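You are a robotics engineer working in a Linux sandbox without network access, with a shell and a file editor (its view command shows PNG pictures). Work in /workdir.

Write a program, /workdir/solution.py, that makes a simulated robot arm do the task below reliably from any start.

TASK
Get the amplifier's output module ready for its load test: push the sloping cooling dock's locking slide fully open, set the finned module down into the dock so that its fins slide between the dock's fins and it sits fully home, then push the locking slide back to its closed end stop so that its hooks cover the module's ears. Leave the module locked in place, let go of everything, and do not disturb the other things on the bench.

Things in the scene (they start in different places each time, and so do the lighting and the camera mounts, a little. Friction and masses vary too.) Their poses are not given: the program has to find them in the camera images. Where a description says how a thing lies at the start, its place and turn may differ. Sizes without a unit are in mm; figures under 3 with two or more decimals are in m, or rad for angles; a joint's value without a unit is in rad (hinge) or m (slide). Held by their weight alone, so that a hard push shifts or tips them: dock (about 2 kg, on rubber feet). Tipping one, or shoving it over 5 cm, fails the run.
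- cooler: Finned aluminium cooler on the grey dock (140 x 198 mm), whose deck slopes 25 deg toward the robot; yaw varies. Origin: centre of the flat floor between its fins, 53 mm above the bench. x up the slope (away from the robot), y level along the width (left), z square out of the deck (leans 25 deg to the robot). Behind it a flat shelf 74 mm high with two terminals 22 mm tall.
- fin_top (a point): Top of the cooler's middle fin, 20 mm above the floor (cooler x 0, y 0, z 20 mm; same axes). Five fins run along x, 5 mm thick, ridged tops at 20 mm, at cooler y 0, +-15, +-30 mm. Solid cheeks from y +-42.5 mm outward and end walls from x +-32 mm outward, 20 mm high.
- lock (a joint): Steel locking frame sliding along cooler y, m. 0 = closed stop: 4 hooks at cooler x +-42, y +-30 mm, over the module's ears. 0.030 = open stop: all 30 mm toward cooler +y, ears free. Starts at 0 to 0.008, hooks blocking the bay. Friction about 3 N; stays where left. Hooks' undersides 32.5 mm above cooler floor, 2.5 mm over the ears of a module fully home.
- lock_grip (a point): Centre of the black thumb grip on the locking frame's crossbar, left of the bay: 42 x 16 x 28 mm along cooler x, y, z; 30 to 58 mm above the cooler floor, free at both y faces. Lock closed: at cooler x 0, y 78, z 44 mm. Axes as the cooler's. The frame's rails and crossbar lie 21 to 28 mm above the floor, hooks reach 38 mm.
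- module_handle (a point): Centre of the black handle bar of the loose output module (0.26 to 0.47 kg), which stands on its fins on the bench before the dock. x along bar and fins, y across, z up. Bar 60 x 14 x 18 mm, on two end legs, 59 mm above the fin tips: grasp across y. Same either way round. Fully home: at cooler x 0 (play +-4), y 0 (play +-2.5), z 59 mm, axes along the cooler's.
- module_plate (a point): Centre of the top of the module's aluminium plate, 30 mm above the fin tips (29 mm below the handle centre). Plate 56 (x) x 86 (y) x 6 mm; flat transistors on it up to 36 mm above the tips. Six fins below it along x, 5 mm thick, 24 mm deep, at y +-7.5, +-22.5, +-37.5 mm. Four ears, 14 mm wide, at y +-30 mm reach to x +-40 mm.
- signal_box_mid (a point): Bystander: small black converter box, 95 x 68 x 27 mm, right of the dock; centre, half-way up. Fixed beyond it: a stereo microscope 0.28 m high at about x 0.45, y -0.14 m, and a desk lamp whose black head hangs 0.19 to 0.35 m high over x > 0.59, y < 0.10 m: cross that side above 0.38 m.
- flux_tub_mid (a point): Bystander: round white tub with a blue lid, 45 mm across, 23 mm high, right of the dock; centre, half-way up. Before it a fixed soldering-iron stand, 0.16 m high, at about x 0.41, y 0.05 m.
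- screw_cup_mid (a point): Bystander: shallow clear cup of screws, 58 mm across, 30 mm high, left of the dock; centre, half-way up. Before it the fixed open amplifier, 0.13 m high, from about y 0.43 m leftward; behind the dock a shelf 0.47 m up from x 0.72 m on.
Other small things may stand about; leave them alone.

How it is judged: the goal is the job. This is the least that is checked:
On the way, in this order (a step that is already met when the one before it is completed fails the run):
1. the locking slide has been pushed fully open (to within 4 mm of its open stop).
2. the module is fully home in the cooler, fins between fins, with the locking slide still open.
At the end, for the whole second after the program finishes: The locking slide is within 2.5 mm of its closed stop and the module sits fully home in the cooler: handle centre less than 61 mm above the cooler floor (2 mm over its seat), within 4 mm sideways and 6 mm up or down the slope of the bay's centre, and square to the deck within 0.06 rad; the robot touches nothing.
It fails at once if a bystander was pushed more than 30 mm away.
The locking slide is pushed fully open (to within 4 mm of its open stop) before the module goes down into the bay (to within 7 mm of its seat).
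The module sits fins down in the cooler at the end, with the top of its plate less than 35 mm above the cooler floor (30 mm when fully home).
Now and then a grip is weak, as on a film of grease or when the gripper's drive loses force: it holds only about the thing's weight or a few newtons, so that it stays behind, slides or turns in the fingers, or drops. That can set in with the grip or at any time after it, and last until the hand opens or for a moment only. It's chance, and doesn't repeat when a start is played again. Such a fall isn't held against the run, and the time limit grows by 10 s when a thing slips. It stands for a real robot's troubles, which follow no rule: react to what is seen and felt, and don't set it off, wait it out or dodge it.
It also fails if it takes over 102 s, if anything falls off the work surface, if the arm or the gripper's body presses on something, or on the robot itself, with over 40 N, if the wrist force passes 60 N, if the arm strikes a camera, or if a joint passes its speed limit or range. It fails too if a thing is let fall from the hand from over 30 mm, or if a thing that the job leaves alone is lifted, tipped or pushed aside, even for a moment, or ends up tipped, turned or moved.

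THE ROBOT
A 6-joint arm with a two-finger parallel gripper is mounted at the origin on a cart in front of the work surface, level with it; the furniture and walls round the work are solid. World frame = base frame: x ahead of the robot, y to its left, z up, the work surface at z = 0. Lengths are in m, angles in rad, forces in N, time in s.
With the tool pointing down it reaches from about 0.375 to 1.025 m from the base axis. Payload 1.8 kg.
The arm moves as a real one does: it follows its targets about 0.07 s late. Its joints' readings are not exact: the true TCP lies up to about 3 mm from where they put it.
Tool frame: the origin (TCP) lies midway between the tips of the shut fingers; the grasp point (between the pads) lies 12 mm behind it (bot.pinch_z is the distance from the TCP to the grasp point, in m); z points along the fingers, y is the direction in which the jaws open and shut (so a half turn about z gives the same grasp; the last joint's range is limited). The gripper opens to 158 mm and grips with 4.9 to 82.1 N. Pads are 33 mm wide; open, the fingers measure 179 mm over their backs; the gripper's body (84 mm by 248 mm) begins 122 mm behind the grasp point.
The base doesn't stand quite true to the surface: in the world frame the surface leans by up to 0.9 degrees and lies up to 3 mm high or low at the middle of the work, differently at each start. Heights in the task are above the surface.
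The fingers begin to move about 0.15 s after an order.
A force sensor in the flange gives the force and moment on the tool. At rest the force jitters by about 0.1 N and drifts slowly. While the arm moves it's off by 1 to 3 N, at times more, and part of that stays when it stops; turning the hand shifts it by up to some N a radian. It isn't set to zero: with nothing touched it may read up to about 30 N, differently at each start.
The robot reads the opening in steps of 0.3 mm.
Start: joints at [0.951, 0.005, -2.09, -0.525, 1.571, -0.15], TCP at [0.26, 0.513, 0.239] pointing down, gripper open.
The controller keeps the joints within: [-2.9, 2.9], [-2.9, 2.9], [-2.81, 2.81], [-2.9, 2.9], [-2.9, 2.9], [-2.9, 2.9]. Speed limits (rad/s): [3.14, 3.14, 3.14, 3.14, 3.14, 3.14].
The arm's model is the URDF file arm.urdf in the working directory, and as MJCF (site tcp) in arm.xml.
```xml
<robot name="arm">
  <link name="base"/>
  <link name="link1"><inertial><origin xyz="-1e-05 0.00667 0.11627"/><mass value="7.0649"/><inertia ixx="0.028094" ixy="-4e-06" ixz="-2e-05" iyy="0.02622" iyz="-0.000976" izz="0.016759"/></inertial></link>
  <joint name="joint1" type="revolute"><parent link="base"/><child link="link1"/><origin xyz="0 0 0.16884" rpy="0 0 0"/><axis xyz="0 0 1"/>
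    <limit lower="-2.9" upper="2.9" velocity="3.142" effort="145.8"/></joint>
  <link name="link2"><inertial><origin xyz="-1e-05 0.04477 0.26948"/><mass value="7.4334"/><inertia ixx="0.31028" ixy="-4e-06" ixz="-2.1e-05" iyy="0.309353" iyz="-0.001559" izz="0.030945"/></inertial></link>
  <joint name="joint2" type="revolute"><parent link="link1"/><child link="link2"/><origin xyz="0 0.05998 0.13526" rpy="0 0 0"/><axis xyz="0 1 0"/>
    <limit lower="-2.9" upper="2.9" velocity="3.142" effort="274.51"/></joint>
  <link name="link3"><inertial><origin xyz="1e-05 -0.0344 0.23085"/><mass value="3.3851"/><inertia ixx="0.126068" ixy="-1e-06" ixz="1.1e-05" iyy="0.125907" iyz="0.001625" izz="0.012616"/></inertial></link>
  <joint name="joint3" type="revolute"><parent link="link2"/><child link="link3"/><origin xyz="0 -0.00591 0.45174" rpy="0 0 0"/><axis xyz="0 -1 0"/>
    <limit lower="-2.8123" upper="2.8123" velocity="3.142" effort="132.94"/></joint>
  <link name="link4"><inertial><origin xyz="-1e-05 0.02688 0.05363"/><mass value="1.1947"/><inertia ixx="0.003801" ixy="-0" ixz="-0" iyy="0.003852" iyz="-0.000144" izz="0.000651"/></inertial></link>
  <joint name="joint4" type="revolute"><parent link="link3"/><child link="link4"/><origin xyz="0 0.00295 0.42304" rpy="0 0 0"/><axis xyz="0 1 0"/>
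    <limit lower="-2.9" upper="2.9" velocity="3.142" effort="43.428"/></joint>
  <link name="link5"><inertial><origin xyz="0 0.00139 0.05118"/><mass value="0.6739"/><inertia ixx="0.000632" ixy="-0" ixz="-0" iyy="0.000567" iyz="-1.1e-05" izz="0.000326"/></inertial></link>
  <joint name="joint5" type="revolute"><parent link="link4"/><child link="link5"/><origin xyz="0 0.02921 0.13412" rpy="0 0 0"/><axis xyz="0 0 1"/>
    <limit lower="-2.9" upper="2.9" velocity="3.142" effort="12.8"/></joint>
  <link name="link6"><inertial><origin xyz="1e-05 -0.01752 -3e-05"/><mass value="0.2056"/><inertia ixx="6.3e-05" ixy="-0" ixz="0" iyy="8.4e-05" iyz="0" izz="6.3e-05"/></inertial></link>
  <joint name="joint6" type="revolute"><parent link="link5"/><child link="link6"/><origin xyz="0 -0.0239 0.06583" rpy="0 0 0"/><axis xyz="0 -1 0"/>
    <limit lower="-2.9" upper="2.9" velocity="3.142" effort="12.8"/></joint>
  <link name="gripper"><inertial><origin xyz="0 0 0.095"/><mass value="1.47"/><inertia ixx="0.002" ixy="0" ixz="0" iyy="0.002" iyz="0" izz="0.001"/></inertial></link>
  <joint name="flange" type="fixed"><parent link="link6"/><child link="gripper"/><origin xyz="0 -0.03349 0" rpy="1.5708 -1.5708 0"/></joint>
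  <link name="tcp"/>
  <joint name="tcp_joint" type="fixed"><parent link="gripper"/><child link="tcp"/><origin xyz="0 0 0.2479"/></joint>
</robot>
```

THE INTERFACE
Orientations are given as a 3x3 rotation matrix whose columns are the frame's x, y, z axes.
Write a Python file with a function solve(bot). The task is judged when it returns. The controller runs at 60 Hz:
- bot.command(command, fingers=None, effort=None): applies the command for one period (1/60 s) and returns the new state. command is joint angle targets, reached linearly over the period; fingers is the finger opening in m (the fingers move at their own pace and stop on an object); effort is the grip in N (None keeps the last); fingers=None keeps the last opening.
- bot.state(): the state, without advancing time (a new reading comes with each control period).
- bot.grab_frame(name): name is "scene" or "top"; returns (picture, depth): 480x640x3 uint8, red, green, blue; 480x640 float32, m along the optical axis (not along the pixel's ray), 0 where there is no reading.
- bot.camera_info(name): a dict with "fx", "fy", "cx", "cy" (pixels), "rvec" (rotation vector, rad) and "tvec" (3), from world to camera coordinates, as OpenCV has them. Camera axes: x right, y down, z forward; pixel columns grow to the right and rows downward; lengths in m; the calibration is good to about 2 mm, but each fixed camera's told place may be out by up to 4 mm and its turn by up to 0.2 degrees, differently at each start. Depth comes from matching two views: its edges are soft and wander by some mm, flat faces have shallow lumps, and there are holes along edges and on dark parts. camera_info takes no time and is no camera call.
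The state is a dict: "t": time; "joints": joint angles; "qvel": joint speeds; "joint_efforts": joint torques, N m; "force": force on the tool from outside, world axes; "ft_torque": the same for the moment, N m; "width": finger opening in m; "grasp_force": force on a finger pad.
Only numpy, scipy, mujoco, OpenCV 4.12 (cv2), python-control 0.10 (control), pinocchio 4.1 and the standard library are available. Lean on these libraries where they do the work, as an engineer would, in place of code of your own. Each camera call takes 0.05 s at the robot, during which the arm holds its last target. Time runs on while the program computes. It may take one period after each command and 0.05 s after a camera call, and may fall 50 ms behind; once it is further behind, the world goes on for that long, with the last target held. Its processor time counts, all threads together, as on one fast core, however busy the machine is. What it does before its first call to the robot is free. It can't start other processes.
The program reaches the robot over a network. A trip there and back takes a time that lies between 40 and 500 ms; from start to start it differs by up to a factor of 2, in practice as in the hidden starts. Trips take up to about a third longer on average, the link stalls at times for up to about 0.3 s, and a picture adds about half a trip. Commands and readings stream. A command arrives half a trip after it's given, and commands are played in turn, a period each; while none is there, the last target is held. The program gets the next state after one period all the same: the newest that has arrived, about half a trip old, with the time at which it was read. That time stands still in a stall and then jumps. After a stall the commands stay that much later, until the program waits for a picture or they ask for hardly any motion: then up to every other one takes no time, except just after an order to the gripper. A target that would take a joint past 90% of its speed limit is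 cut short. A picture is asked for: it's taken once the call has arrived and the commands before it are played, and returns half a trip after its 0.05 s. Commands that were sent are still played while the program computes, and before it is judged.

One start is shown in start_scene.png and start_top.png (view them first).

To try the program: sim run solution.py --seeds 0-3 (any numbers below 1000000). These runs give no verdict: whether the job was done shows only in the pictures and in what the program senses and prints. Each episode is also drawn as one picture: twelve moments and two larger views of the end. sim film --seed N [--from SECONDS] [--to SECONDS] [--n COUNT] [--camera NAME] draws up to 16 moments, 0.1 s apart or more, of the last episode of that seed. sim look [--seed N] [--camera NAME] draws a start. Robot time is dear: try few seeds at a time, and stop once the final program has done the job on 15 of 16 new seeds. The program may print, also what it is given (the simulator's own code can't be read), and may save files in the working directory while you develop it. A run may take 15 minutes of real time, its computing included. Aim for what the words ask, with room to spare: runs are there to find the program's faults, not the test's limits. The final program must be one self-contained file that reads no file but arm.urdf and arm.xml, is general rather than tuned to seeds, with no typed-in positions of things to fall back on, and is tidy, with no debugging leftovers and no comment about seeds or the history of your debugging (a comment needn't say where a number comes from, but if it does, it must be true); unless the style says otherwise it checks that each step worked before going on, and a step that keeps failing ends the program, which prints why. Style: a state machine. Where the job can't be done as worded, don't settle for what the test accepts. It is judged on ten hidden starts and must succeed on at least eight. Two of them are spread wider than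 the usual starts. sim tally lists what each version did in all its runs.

```bash
cd /workdir; ls -la; cat arm.xml; sim --help; nproc
```

View /workdir/start_scene.png

View /workdir/start_top.png

```text
total 920
drwxr-xr-x  3 agent agent   4096 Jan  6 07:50 .
drwxr-xr-x 23 root  root    4096 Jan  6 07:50 ..
-rw-r--r--  1 agent agent   3046 Jan  1  1970 arm.urdf
-rw-r--r--  1 agent agent   2087 Jan  1  1970 arm.xml
drwxr-xr-x  2 agent agent   4096 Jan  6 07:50 pics
-rw-r--r--  1 agent agent 501195 Jan  1  1970 start_scene.png
-rw-r--r--  1 agent agent 415881 Jan  1  1970 start_top.png
<mujoco model="arm">
  <compiler angle="radian" eulerseq="XYZ"/>
  <worldbody>
    <body name="link1" pos="0 0 0.16884" euler="0 0 0">
      <joint name="joint1" axis="0 0 1" range="-2.9 2.9" armature="2.21"/>
      <inertial pos="-1e-05 0.00667 0.11627" mass="7.0649" fullinertia="0.028094 0.02622 0.016759 -4e-06 -2e-05 -0.000976"/>
      <body name="link2" pos="0 0.05998 0.13526" euler="0 0 0">
        <joint name="joint2" axis="0 1 0" range="-2.9 2.9" armature="5.34"/>
        <inertial pos="-1e-05 0.04477 0.26948" mass="7.4334" fullinertia="0.31028 0.309353 0.030945 -4e-06 -2.1e-05 -0.001559"/>
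        <body name="link3" pos="0 -0.00591 0.45174" euler="0 0 0">
          <joint name="joint3" axis="0 -1 0" range="-2.8123 2.8123" armature="1.81"/>
          <inertial pos="1e-05 -0.0344 0.23085" mass="3.3851" fullinertia="0.126068 0.125907 0.012616 -1e-06 1.1e-05 0.001625"/>
          <body name="link4" pos="0 0.00295 0.42304" euler="0 0 0">
            <joint name="joint4" axis="0 1 0" range="-2.9 2.9" armature="0.324"/>
            <inertial pos="-1e-05 0.02688 0.05363" mass="1.1947" fullinertia="0.003801 0.003852 0.000651 -0 -0 -0.000144"/>
            <body name="link5" pos="0 0.02921 0.13412" euler="0 0 0">
              <joint name="joint5" axis="0 0 1" range="-2.9 2.9" armature="0.0776"/>
              <inertial pos="0 0.00139 0.05118" mass="0.6739" fullinertia="0.000632 0.000567 0.000326 -0 -0 -1.1e-05"/>
              <body name="link6" pos="0 -0.0239 0.06583" euler="0 0 0">
                <joint name="joint6" axis="0 -1 0" range="-2.9 2.9" armature="0.0645"/>
                <inertial pos="1e-05 -0.01752 -3e-05" mass="0.2056" fullinertia="6.3e-05 8.4e-05 6.3e-05 -0 0 0"/>
                <body name="gripper" pos="0 -0.03349 0" euler="1.5708 -1.5708 0">
                  <inertial pos="0 0 0.095" mass="1.47" diaginertia="0.002 0.002 0.001"/>
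                  <site name="tcp" pos="0 0 0.2479"/>
                </body>
              </body>
            </body>
          </body>
        </body>
      </body>
    </body>
  </worldbody>
</mujoco>usage: sim [-h] {run,look,film,tally} ...

positional arguments:
  {run,look,film,tally}

options:
  -h, --help            show this help message and exit
4
```

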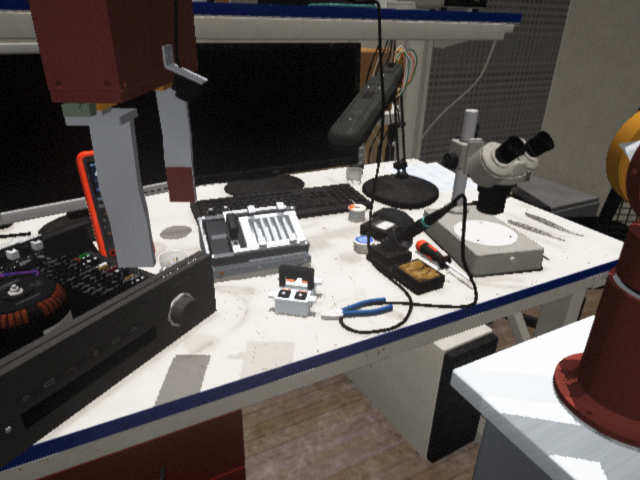

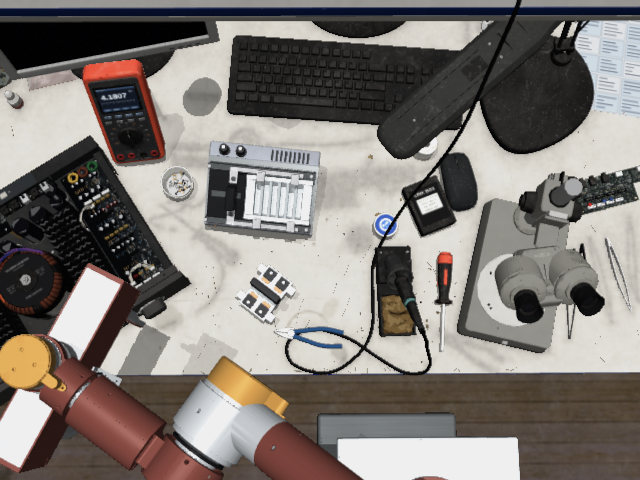

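```bash
cd /workdir; sim run --help; sim look --help; sim film --help; ls pics; mkdir -p data; cat > cap.py <<'E'
import numpy as np, pickle, time, os
def solve(bot):
    out={'state':bot.state(),'pinch':bot.pinch_z}
    for n in ('top','scene'):
        out[n+'_info']=bot.camera_info(n)
        out[n]=[]
        for i in range(4):
            out[n].append(bot.grab_frame(n)); print(n,bot.state()['t'])
    k=len(os.listdir('data'))
    print(k,out['state'],out['top_info'],out['scene_info'],out['pinch'])
    pickle.dump(out,open('data/cap_%d_%d.pkl'%(k,os.getpid()),'wb'))
E
time sim run cap.py --seeds 0-3; ls data pics
```

```text
usage: sim run [-h] [--seeds SEEDS] [--film] program

positional arguments:
  program

options:
  -h, --help     show this help message and exit
  --seeds SEEDS
  --film
usage: sim look [-h] [--seed SEED] [--camera CAMERA]

options:
  -h, --help       show this help message and exit
  --seed SEED
  --camera CAMERA
usage: sim film [-h] [--seed SEED] [--from START] [--to STOP] [--n N]
                [--camera CAMERA]

options:
  -h, --help       show this help message and exit
  --seed SEED
  --from START
  --to STOP
  --n N
  --camera CAMERA
seed 0: ran (3.21 s)
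  peaks (forces smoothed over 0.04 s; joint_speed as a share of its limit): {'wrist_N': 0.27, 'joint_speed': 0.0}
  printed:
    top 0.175
    top 0.4083
    top 0.6583
    top 0.9
    scene 1.1333
    scene 1.375
    scene 1.6167
    scene 1.85
    3 {'t': 0.0, 'joints': array([ 0.95059566,  0.01056253, -2.09055514, -0.51841725,  1.57099832,
           -0.15050786]), 'qvel': array([-0.00286918, -0.00018908,  0.00119693,  0.00088936, -0.00582785,
            0.00023532]), 'joint_efforts': array([-2.33260373e-02, -2.50337165e+01,  3.06903501e+01, -5.51143305e+00,
           -2.89771910e-02,  1.64271342e-02]), 'force': array([ 2.86315284,  5.07914748, -8.48053516]), 'ft_torque': array([ 0.12029483, -0.15931678, -0.05346661]), 'grasp_force': 0.0, 'width': 0.15779} {'fx': 776.872591519282, 'fy': 776.872591519282, 'cx': 304.3367756318451, 'cy': 236.73146652063073, 'rvec': array([ 2.12972472, -2.12228894,  0.18204319]), 'tvec': array([0.23354462, 0.49322524, 1.31754432])} {'fx': 469.35785581120473, 'fy': 469.35785581120473, 'cx': 316.5369304621242, 'cy': 241.98366242592147, 'rvec': array([ 1.10689906, -1.9498221 ,  1.23951493]), 'tvec': array([0.40351247, 0.18800718, 0.59137312])} 0.0115
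seed 1: ran (3.46 s)
  peaks (forces smoothed over 0.04 s; joint_speed as a share of its limit): {'wrist_N': 0.74, 'joint_speed': 0.0}
  printed:
    top 0.1917
    top 0.4667
    top 0.7333
    top 1.0083
    scene 1.275
    scene 1.55
    scene 1.8083
    scene 2.0833
    1 {'t': 0.0, 'joints': array([ 0.95067797,  0.00558704, -2.09977398, -0.51870552,  1.57103761,
           -0.15049977]), 'qvel': array([-0.00444147,  0.0074314 , -0.00776828,  0.00518515, -0.00375735,
            0.00055766]), 'joint_efforts': array([-2.95720799e-01, -3.83593294e+01,  2.36935535e+01, -5.39299967e+00,
            6.90589684e-03,  3.81468097e-02]), 'force': array([ 0.63927491, -5.14428612, -2.19497397]), 'ft_torque': array([-0.04106625,  0.03021334, -0.06195884]), 'grasp_force': 0.0, 'width': 0.15779} {'fx': 776.872591519282, 'fy': 776.872591519282, 'cx': 304.3367756318451, 'cy': 236.73146652063073, 'rvec': array([ 2.13202749, -2.17220548,  0.15918959]), 'tvec': array([0.22429495, 0.45797325, 1.33238987])} {'fx': 469.35785581120473, 'fy': 469.35785581120473, 'cx': 316.5369304621242, 'cy': 241.98366242592147, 'rvec': array([ 1.17307771, -1.92561139,  1.2399835 ]), 'tvec': array([0.43527367, 0.21145767, 0.57992307])} 0.0115
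seed 2: ran (3.9 s)
  peaks (forces smoothed over 0.04 s; joint_speed as a share of its limit): {'wrist_N': 2.57, 'joint_speed': 0.01}
  printed:
    top 0.2333
    top 0.5583
    top 0.8833
    top 1.2083
    scene 1.5333
    scene 1.85
    scene 2.1833
    scene 2.5083
    0 {'t': 0.0, 'joints': array([ 0.95057595,  0.01016365, -2.09936503, -0.51916408,  1.57095249,
           -0.15049854]), 'qvel': array([-0.00516166,  0.01594858, -0.0284897 ,  0.02306656, -0.00471138,
           -0.00038754]), 'joint_efforts': array([ 4.62820094e-02, -2.50154430e+01,  2.38355639e+01, -5.34468274e+00,
           -2.28415091e-02, -2.95110658e-02]), 'force': array([-0.21785975, -1.71184207, -7.35818602]), 'ft_torque': array([ 0.07362723,  0.09534388, -0.02255654]), 'grasp_force': 0.0, 'width': 0.15779} {'fx': 776.872591519282, 'fy': 776.872591519282, 'cx': 304.3367756318451, 'cy': 236.73146652063073, 'rvec': array([ 2.0910927 , -2.15534997,  0.16917728]), 'tvec': array([0.2369356 , 0.46821981, 1.33997357])} {'fx': 469.35785581120473, 'fy': 469.35785581120473, 'cx': 316.5369304621242, 'cy': 241.98366242592147, 'rvec': array([ 1.15284221, -1.93627542,  1.23973997]), 'tvec': array([0.39967764, 0.2005415 , 0.59336831])} 0.0115
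seed 3: ran (3.7 s)
  peaks (forces smoothed over 0.04 s; joint_speed as a share of its limit): {'wrist_N': 0.7, 'joint_speed': 0.0}
  printed:
    top 0.2167
    top 0.5167
    top 0.8083
    top 1.1083
    scene 1.4167
    scene 1.7083
    scene 2.0083
    scene 2.3167
    2 {'t': 0.0, 'joints': array([ 0.95038153,  0.00558822, -2.09966945, -0.51873185,  1.57080757,
           -0.15050145]), 'qvel': array([-0.00542882,  0.0076694 , -0.00699496,  0.00622901, -0.0063838 ,
           -0.00079632]), 'joint_efforts': array([ 3.71689514e-01, -3.91995369e+01,  2.33930627e+01, -5.32175840e+00,
            2.44517680e-02, -5.75655701e-03]), 'force': array([2.48925938, 0.1946657 , 0.63224054]), 'ft_torque': array([-0.00347734, -0.03375561, -0.0070011 ]), 'grasp_force': 0.0, 'width': 0.15779} {'fx': 776.872591519282, 'fy': 776.872591519282, 'cx': 304.3367756318451, 'cy': 236.73146652063073, 'rvec': array([ 2.11183452, -2.13993555,  0.17624556]), 'tvec': array([0.23067643, 0.4694775 , 1.33198536])} {'fx': 469.35785581120473, 'fy': 469.35785581120473, 'cx': 316.5369304621242, 'cy': 241.98366242592147, 'rvec': array([ 1.17929771, -1.89733121,  1.26039142]), 'tvec': array([0.41647815, 0.21621065, 0.58243226])} 0.0115
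4 run
data:
cap_0_917.pkl
cap_1_918.pkl
cap_2_919.pkl
cap_3_916.pkl

pics:

real	0m17.410s
user	0m0.026s
sys	0m0.011s
```

```bash
cd /workdir; ls . pics; mv data/cap_3_* data/s0.pkl; mv data/cap_1_* data/s1.pkl; mv data/cap_0_* data/s2.pkl; mv data/cap_2_* data/s3.pkl; python -c "import matplotlib; print(matplotlib.__version__)"; cat > v.py <<'E'
import numpy as np,pickle,cv2
rows=[];rows2=[]
for s in range(4):
    d=pickle.load(open(f'data/s{s}.pkl','rb'))
    for n,box,rr in (('top',(170,110,370,350),rows),('scene',(170,180,370,340),rows2)):
        im,dp=d[n][0]; c=d[n+'_info']
        R=cv2.Rodrigues(c['rvec'])[0]; print(n,-R.T@c['tvec'])
        v,u=np.mgrid[:480,:640]
        P=(np.stack([(u-c['cx'])/c['fx']*dp,(v-c['cy'])/c['fy']*dp,dp],-1)-c['tvec'])@R
        h=cv2.applyColorMap(np.clip((P[...,2]+.01)/.12*255,0,255).astype('u1'),cv2.COLORMAP_TURBO); h[dp==0]=0
        x0,y0,x1,y1=box
        rr.append(np.hstack([cv2.resize(a[y0:y1,x0:x1],None,fx=4,fy=4,interpolation=cv2.INTER_CUBIC if i==0 else 0) for i,a in enumerate((im[...,::-1],h))]))
cv2.imwrite('t01.png',np.vstack(rows[:2]));cv2.imwrite('t23.png',np.vstack(rows[2:]));cv2.imwrite('sc.png',np.vstack(rows2[:3]))
E
python v.py
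```

View /workdir/t01.png

View /workdir/sc.png

```text
.:
arm.urdf
arm.xml
cap.py
data
pics
start_scene.png
start_top.png

pics:
3.11.2
top [0.25260951 0.22646075 1.38515025]
scene [-0.21060869  0.56790909  0.42545791]
top [0.27164814 0.22771325 1.38190609]
scene [-0.19009443  0.58960007  0.43211589]
top [0.23530872 0.20538441 1.40475781]
scene [-0.2158791   0.56505513  0.43145564]
top [0.23367644 0.21342077 1.39558325]
scene [-0.21221355  0.57891228  0.42338447]
```

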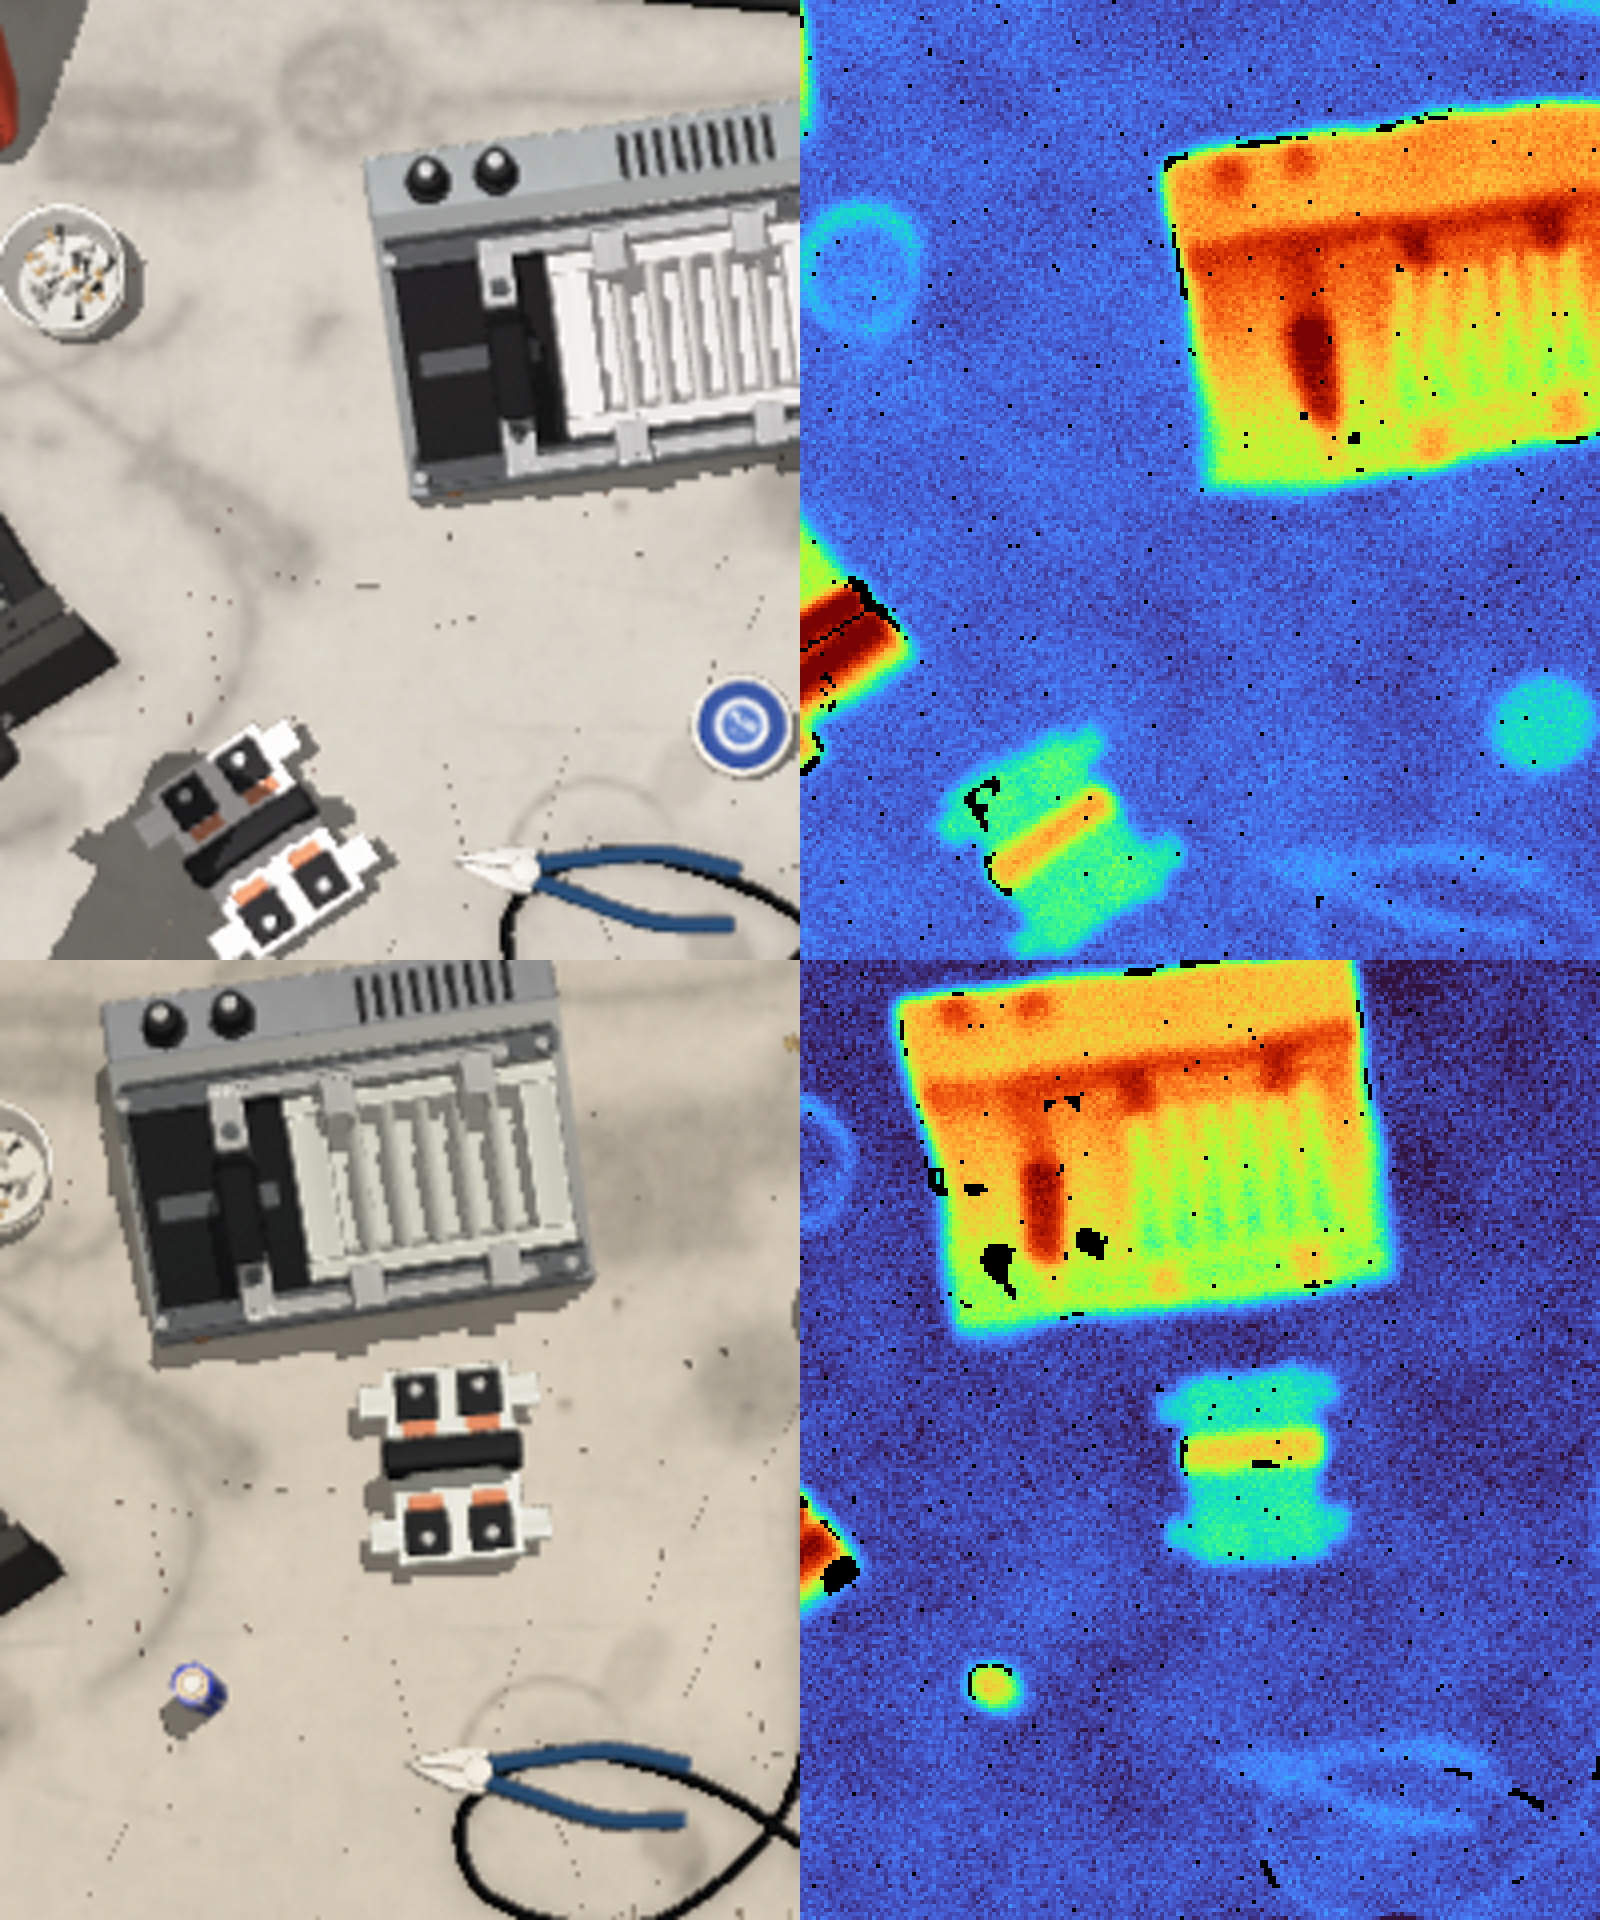

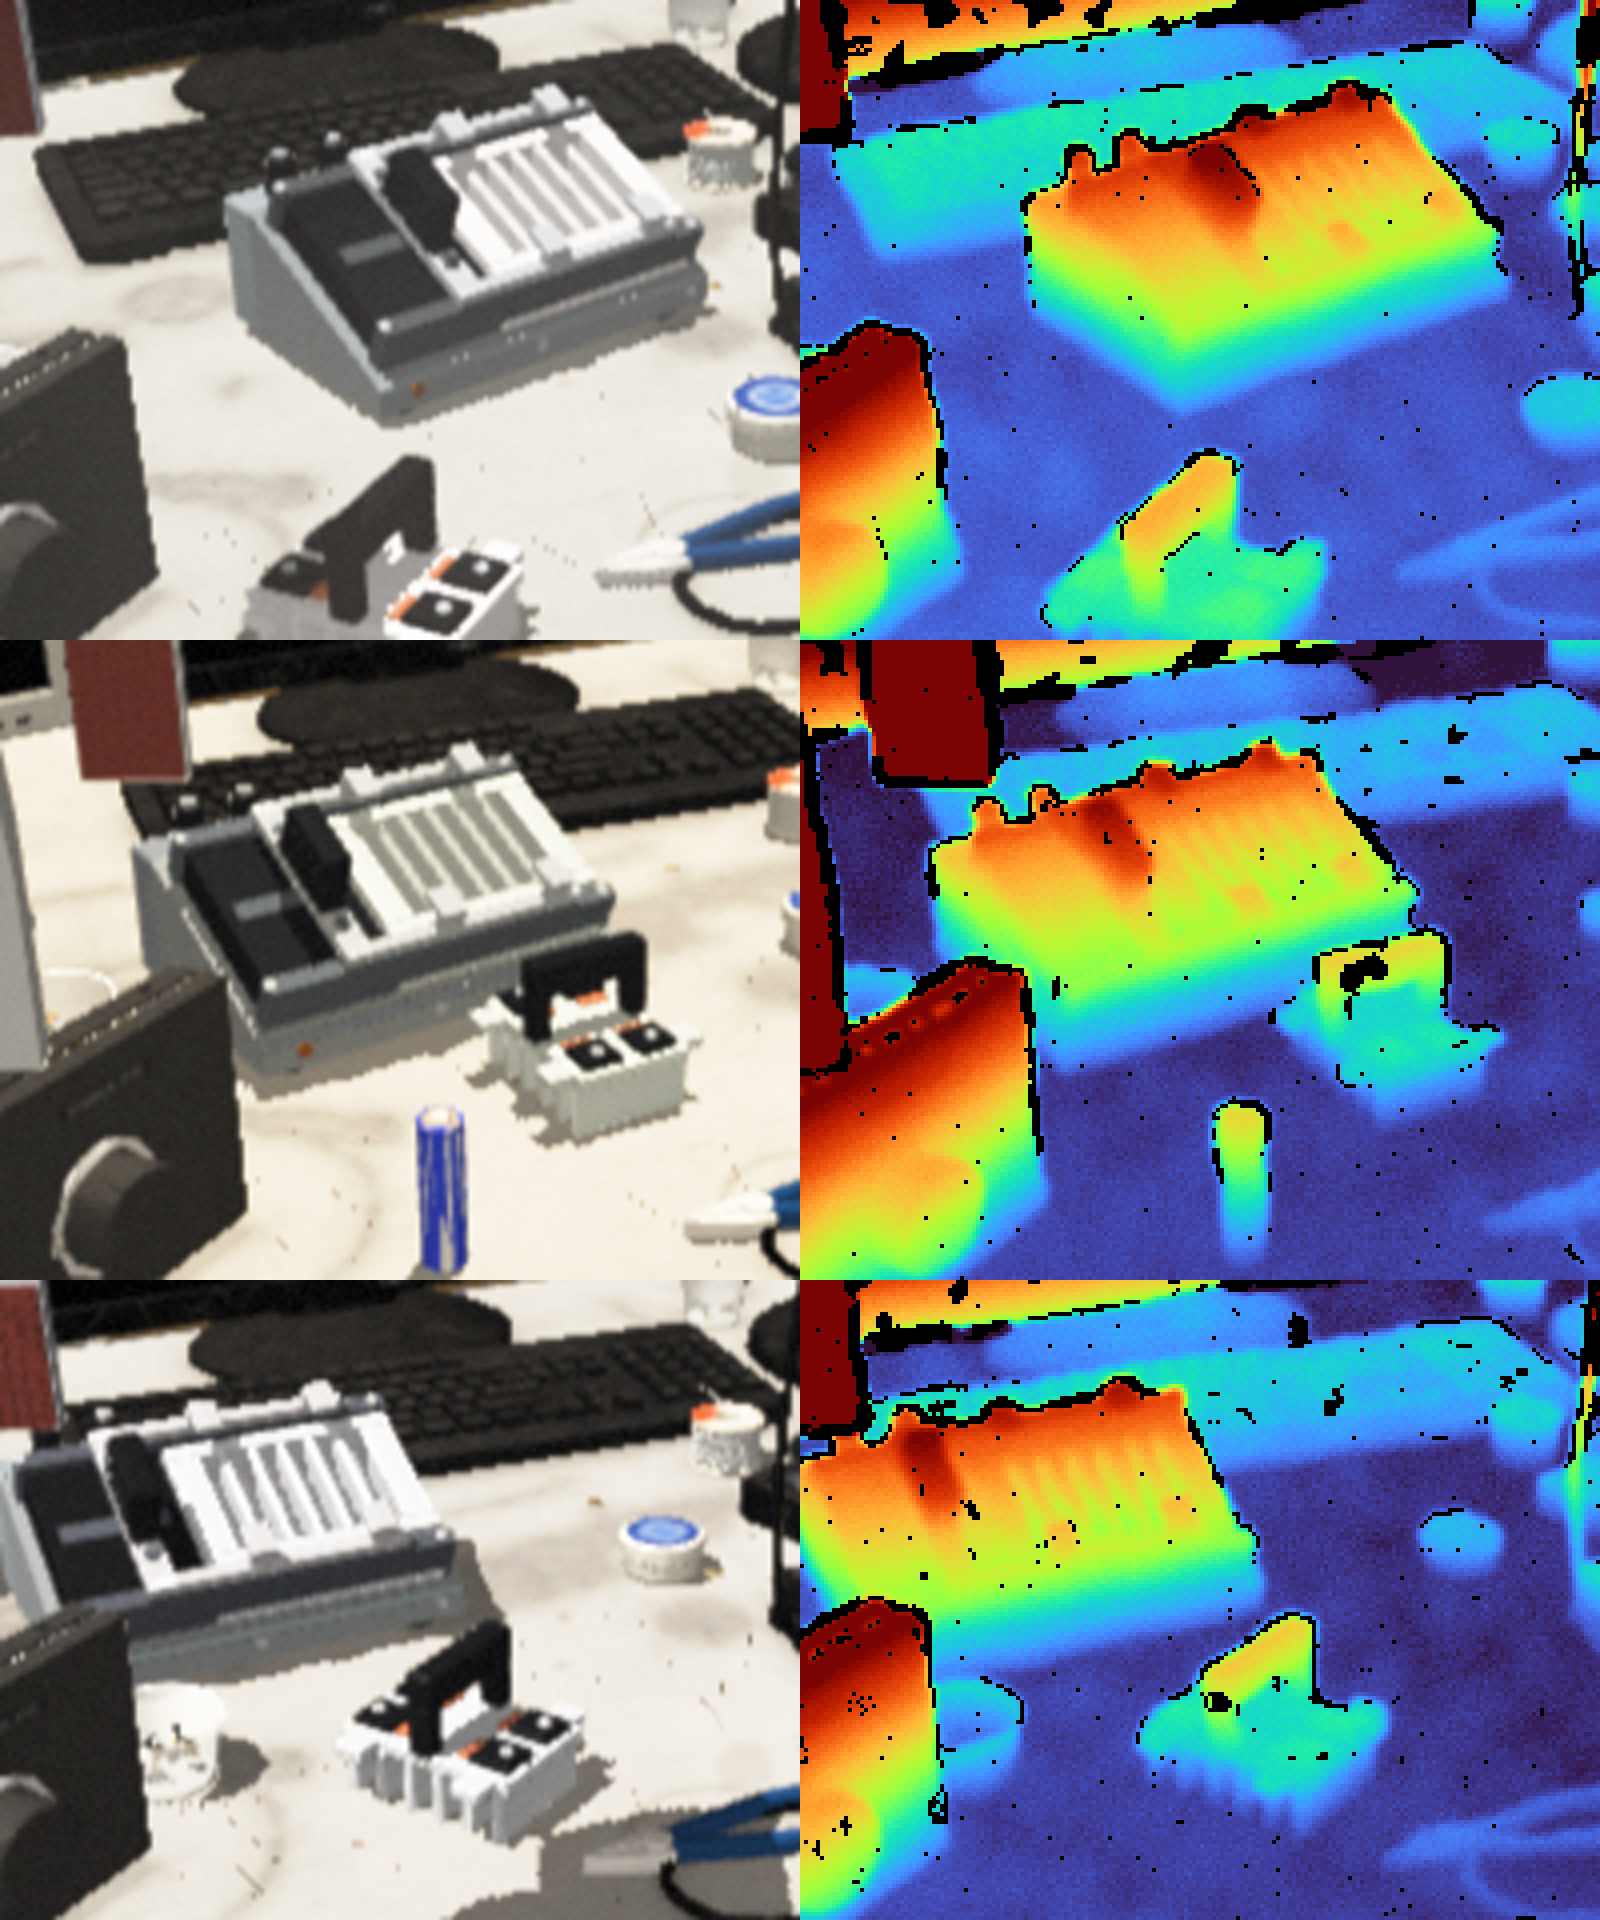

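```bash
cd /workdir; for s in 4 5 6 7 8 9 10 11 12 13 14 15; do sim look --seed $s --camera top; done; ls pics
```

```text
picture: /workdir/pics/look_1.png
picture: /workdir/pics/look_2.png
picture: /workdir/pics/look_3.png
picture: /workdir/pics/look_4.png
picture: /workdir/pics/look_5.png
picture: /workdir/pics/look_6.png
picture: /workdir/pics/look_7.png
picture: /workdir/pics/look_8.png
picture: /workdir/pics/look_9.png
picture: /workdir/pics/look_10.png
picture: /workdir/pics/look_11.png
picture: /workdir/pics/look_12.png
look_1.png
look_10.png
look_11.png
look_12.png
look_2.png
look_3.png
look_4.png
look_5.png
look_6.png
look_7.png
look_8.png
look_9.png
```

```bash
cd /workdir; python -c "
import cv2,numpy as np
I=[cv2.imread(f'pics/look_{i}.png')[40:420,40:480] for i in range(1,13)]
print(cv2.imread('pics/look_1.png').shape)
cv2.imwrite('m.png',np.vstack([np.hstack(I[i:i+4]) for i in (0,4,8)]))"
```

View /workdir/m.png

```text
(480, 640, 3)
```

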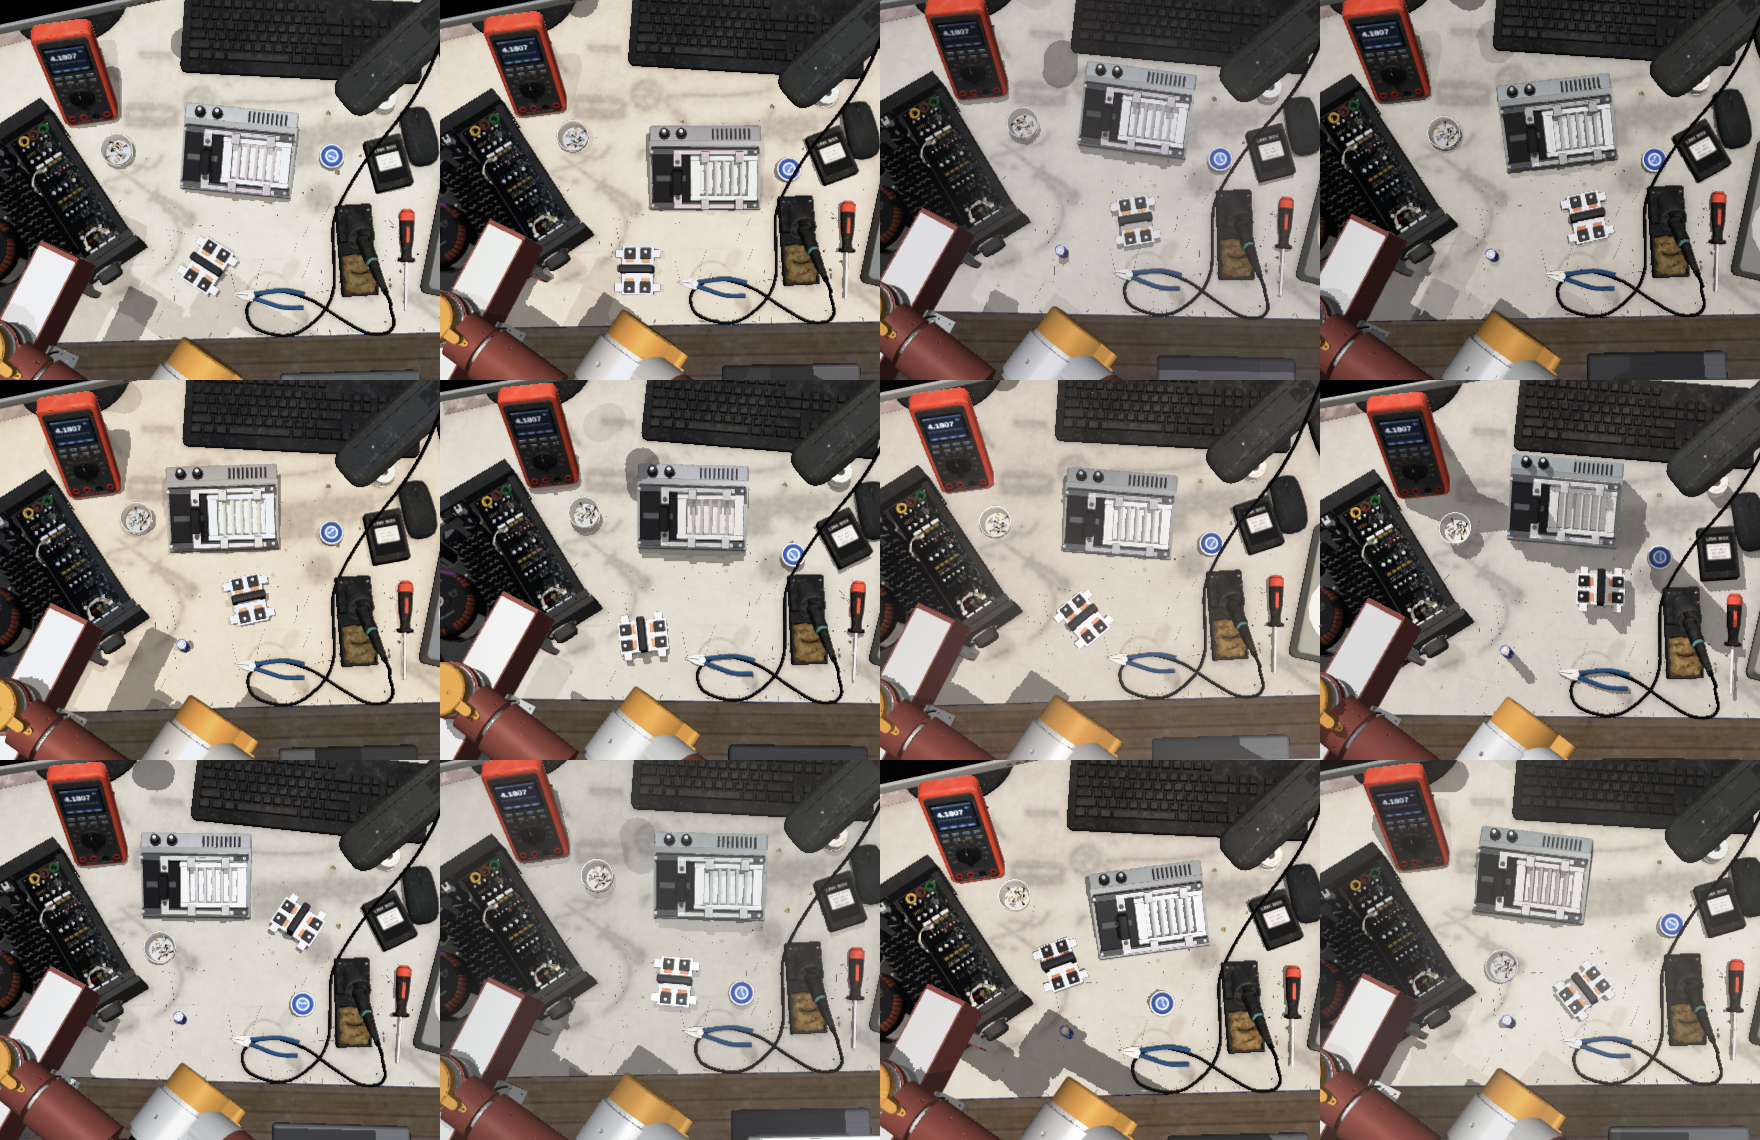

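```bash
cd /workdir; cat > g.py <<'E'
import numpy as np,pickle,cv2
import matplotlib; matplotlib.use('Agg'); import matplotlib.pyplot as plt
def cloud(d,n):
    dp=np.stack([f[1] for f in d[n]]); dp=np.where(dp>0,dp,np.nan); 
    print(n,'temporal sd',np.nanmedian(np.nanstd(dp,0,ddof=1)[150:300,200:400]))
    dp=np.nanmean(dp,0); c=d[n+'_info']
    R=cv2.Rodrigues(c['rvec'])[0]
    v,u=np.mgrid[:480,:640]
    P=(np.stack([(u-c['cx'])/c['fx']*dp,(v-c['cy'])/c['fy']*dp,dp],-1)-c['tvec'])@R
    ok=np.isfinite(dp)
    return P[ok],d[n][0][0][ok]
def plane(P):
    Q=P[(P[:,0]>.33)&(P[:,0]<.75)&(P[:,1]>0)&(P[:,1]<.5)&(abs(P[:,2])<.02)]
    A=np.c_[Q[:,:2]-[.5,.25],np.ones(len(Q))];k=np.ones(len(Q),bool)
    for t in (.01,.006,.004,.003,.003):
        c=np.linalg.lstsq(A[k],Q[k,2],rcond=None)[0];k=abs(A@c-Q[:,2])<t
    print(c,k.mean(),np.std((A@c-Q[:,2])[k]));return c
if __name__=='__main__':
  fig,ax=plt.subplots(2,2,figsize=(20,18))
  for s in range(4):
    d=pickle.load(open(f'data/s{s}.pkl','rb'))
    for j,n in enumerate(('top','scene')):
        P,C=cloud(d,n);c=plane(P)
        if s==0:
            k=(P[:,0]>.25)&(P[:,0]<.9)&(P[:,1]>-.15)&(P[:,1]<.6)&(P[:,2]>-.02)&(P[:,2]<.6);o=np.argsort(P[k,2])
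            sc=ax[0,j].scatter(-P[k,1][o],P[k,0][o],c=P[k,2][o],s=4,cmap='turbo',vmax=.35);ax[0,j].axis('equal');plt.colorbar(sc)
            ax[1,j].scatter(-P[k,1][o],P[k,0][o],c=C[k][o]/255,s=4);ax[1,j].axis('equal')
  plt.tight_layout();plt.savefig('g.png',dpi=85)
E
python g.py 2>&1 | grep -v -i warn
```

View /workdir/g.png

```text
  var = nanvar(a, axis=axis, dtype=dtype, out=out, ddof=ddof,
  dp=np.nanmean(dp,0); c=d[n+'_info']
top temporal sd 0.0028873659
[-0.00075371  0.00804587  0.00307594] 0.7899114254164415 0.0014467035636397559
scene temporal sd 0.0022174697
[-0.00425728  0.00945206  0.00156004] 0.7667460266392124 0.0009770117201465497
top temporal sd 0.0028847763
[-0.01446566  0.00018612 -0.00181915] 0.7363625958567014 0.0014766634151437501
scene temporal sd 0.0021239845
[-0.01039705  0.00133834 -0.00363519] 0.7350152571926766 0.0009634834120053516
top temporal sd 0.0029353779
[0.00195086 0.01225838 0.00031961] 0.7447114348003162 0.0015003351178154492
scene temporal sd 0.0022686305
[ 0.00557608  0.01401934 -0.00311223] 0.7213191867454137 0.0009484989502456312
top temporal sd 0.0029465104
[0.01491533 0.00055563 0.00127934] 0.7530009573606303 0.001495438912176297
scene temporal sd 0.0022488306
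[0.01894255 0.00329966 0.00213586] 0.7758384668035592 0.0010126590346957464
```

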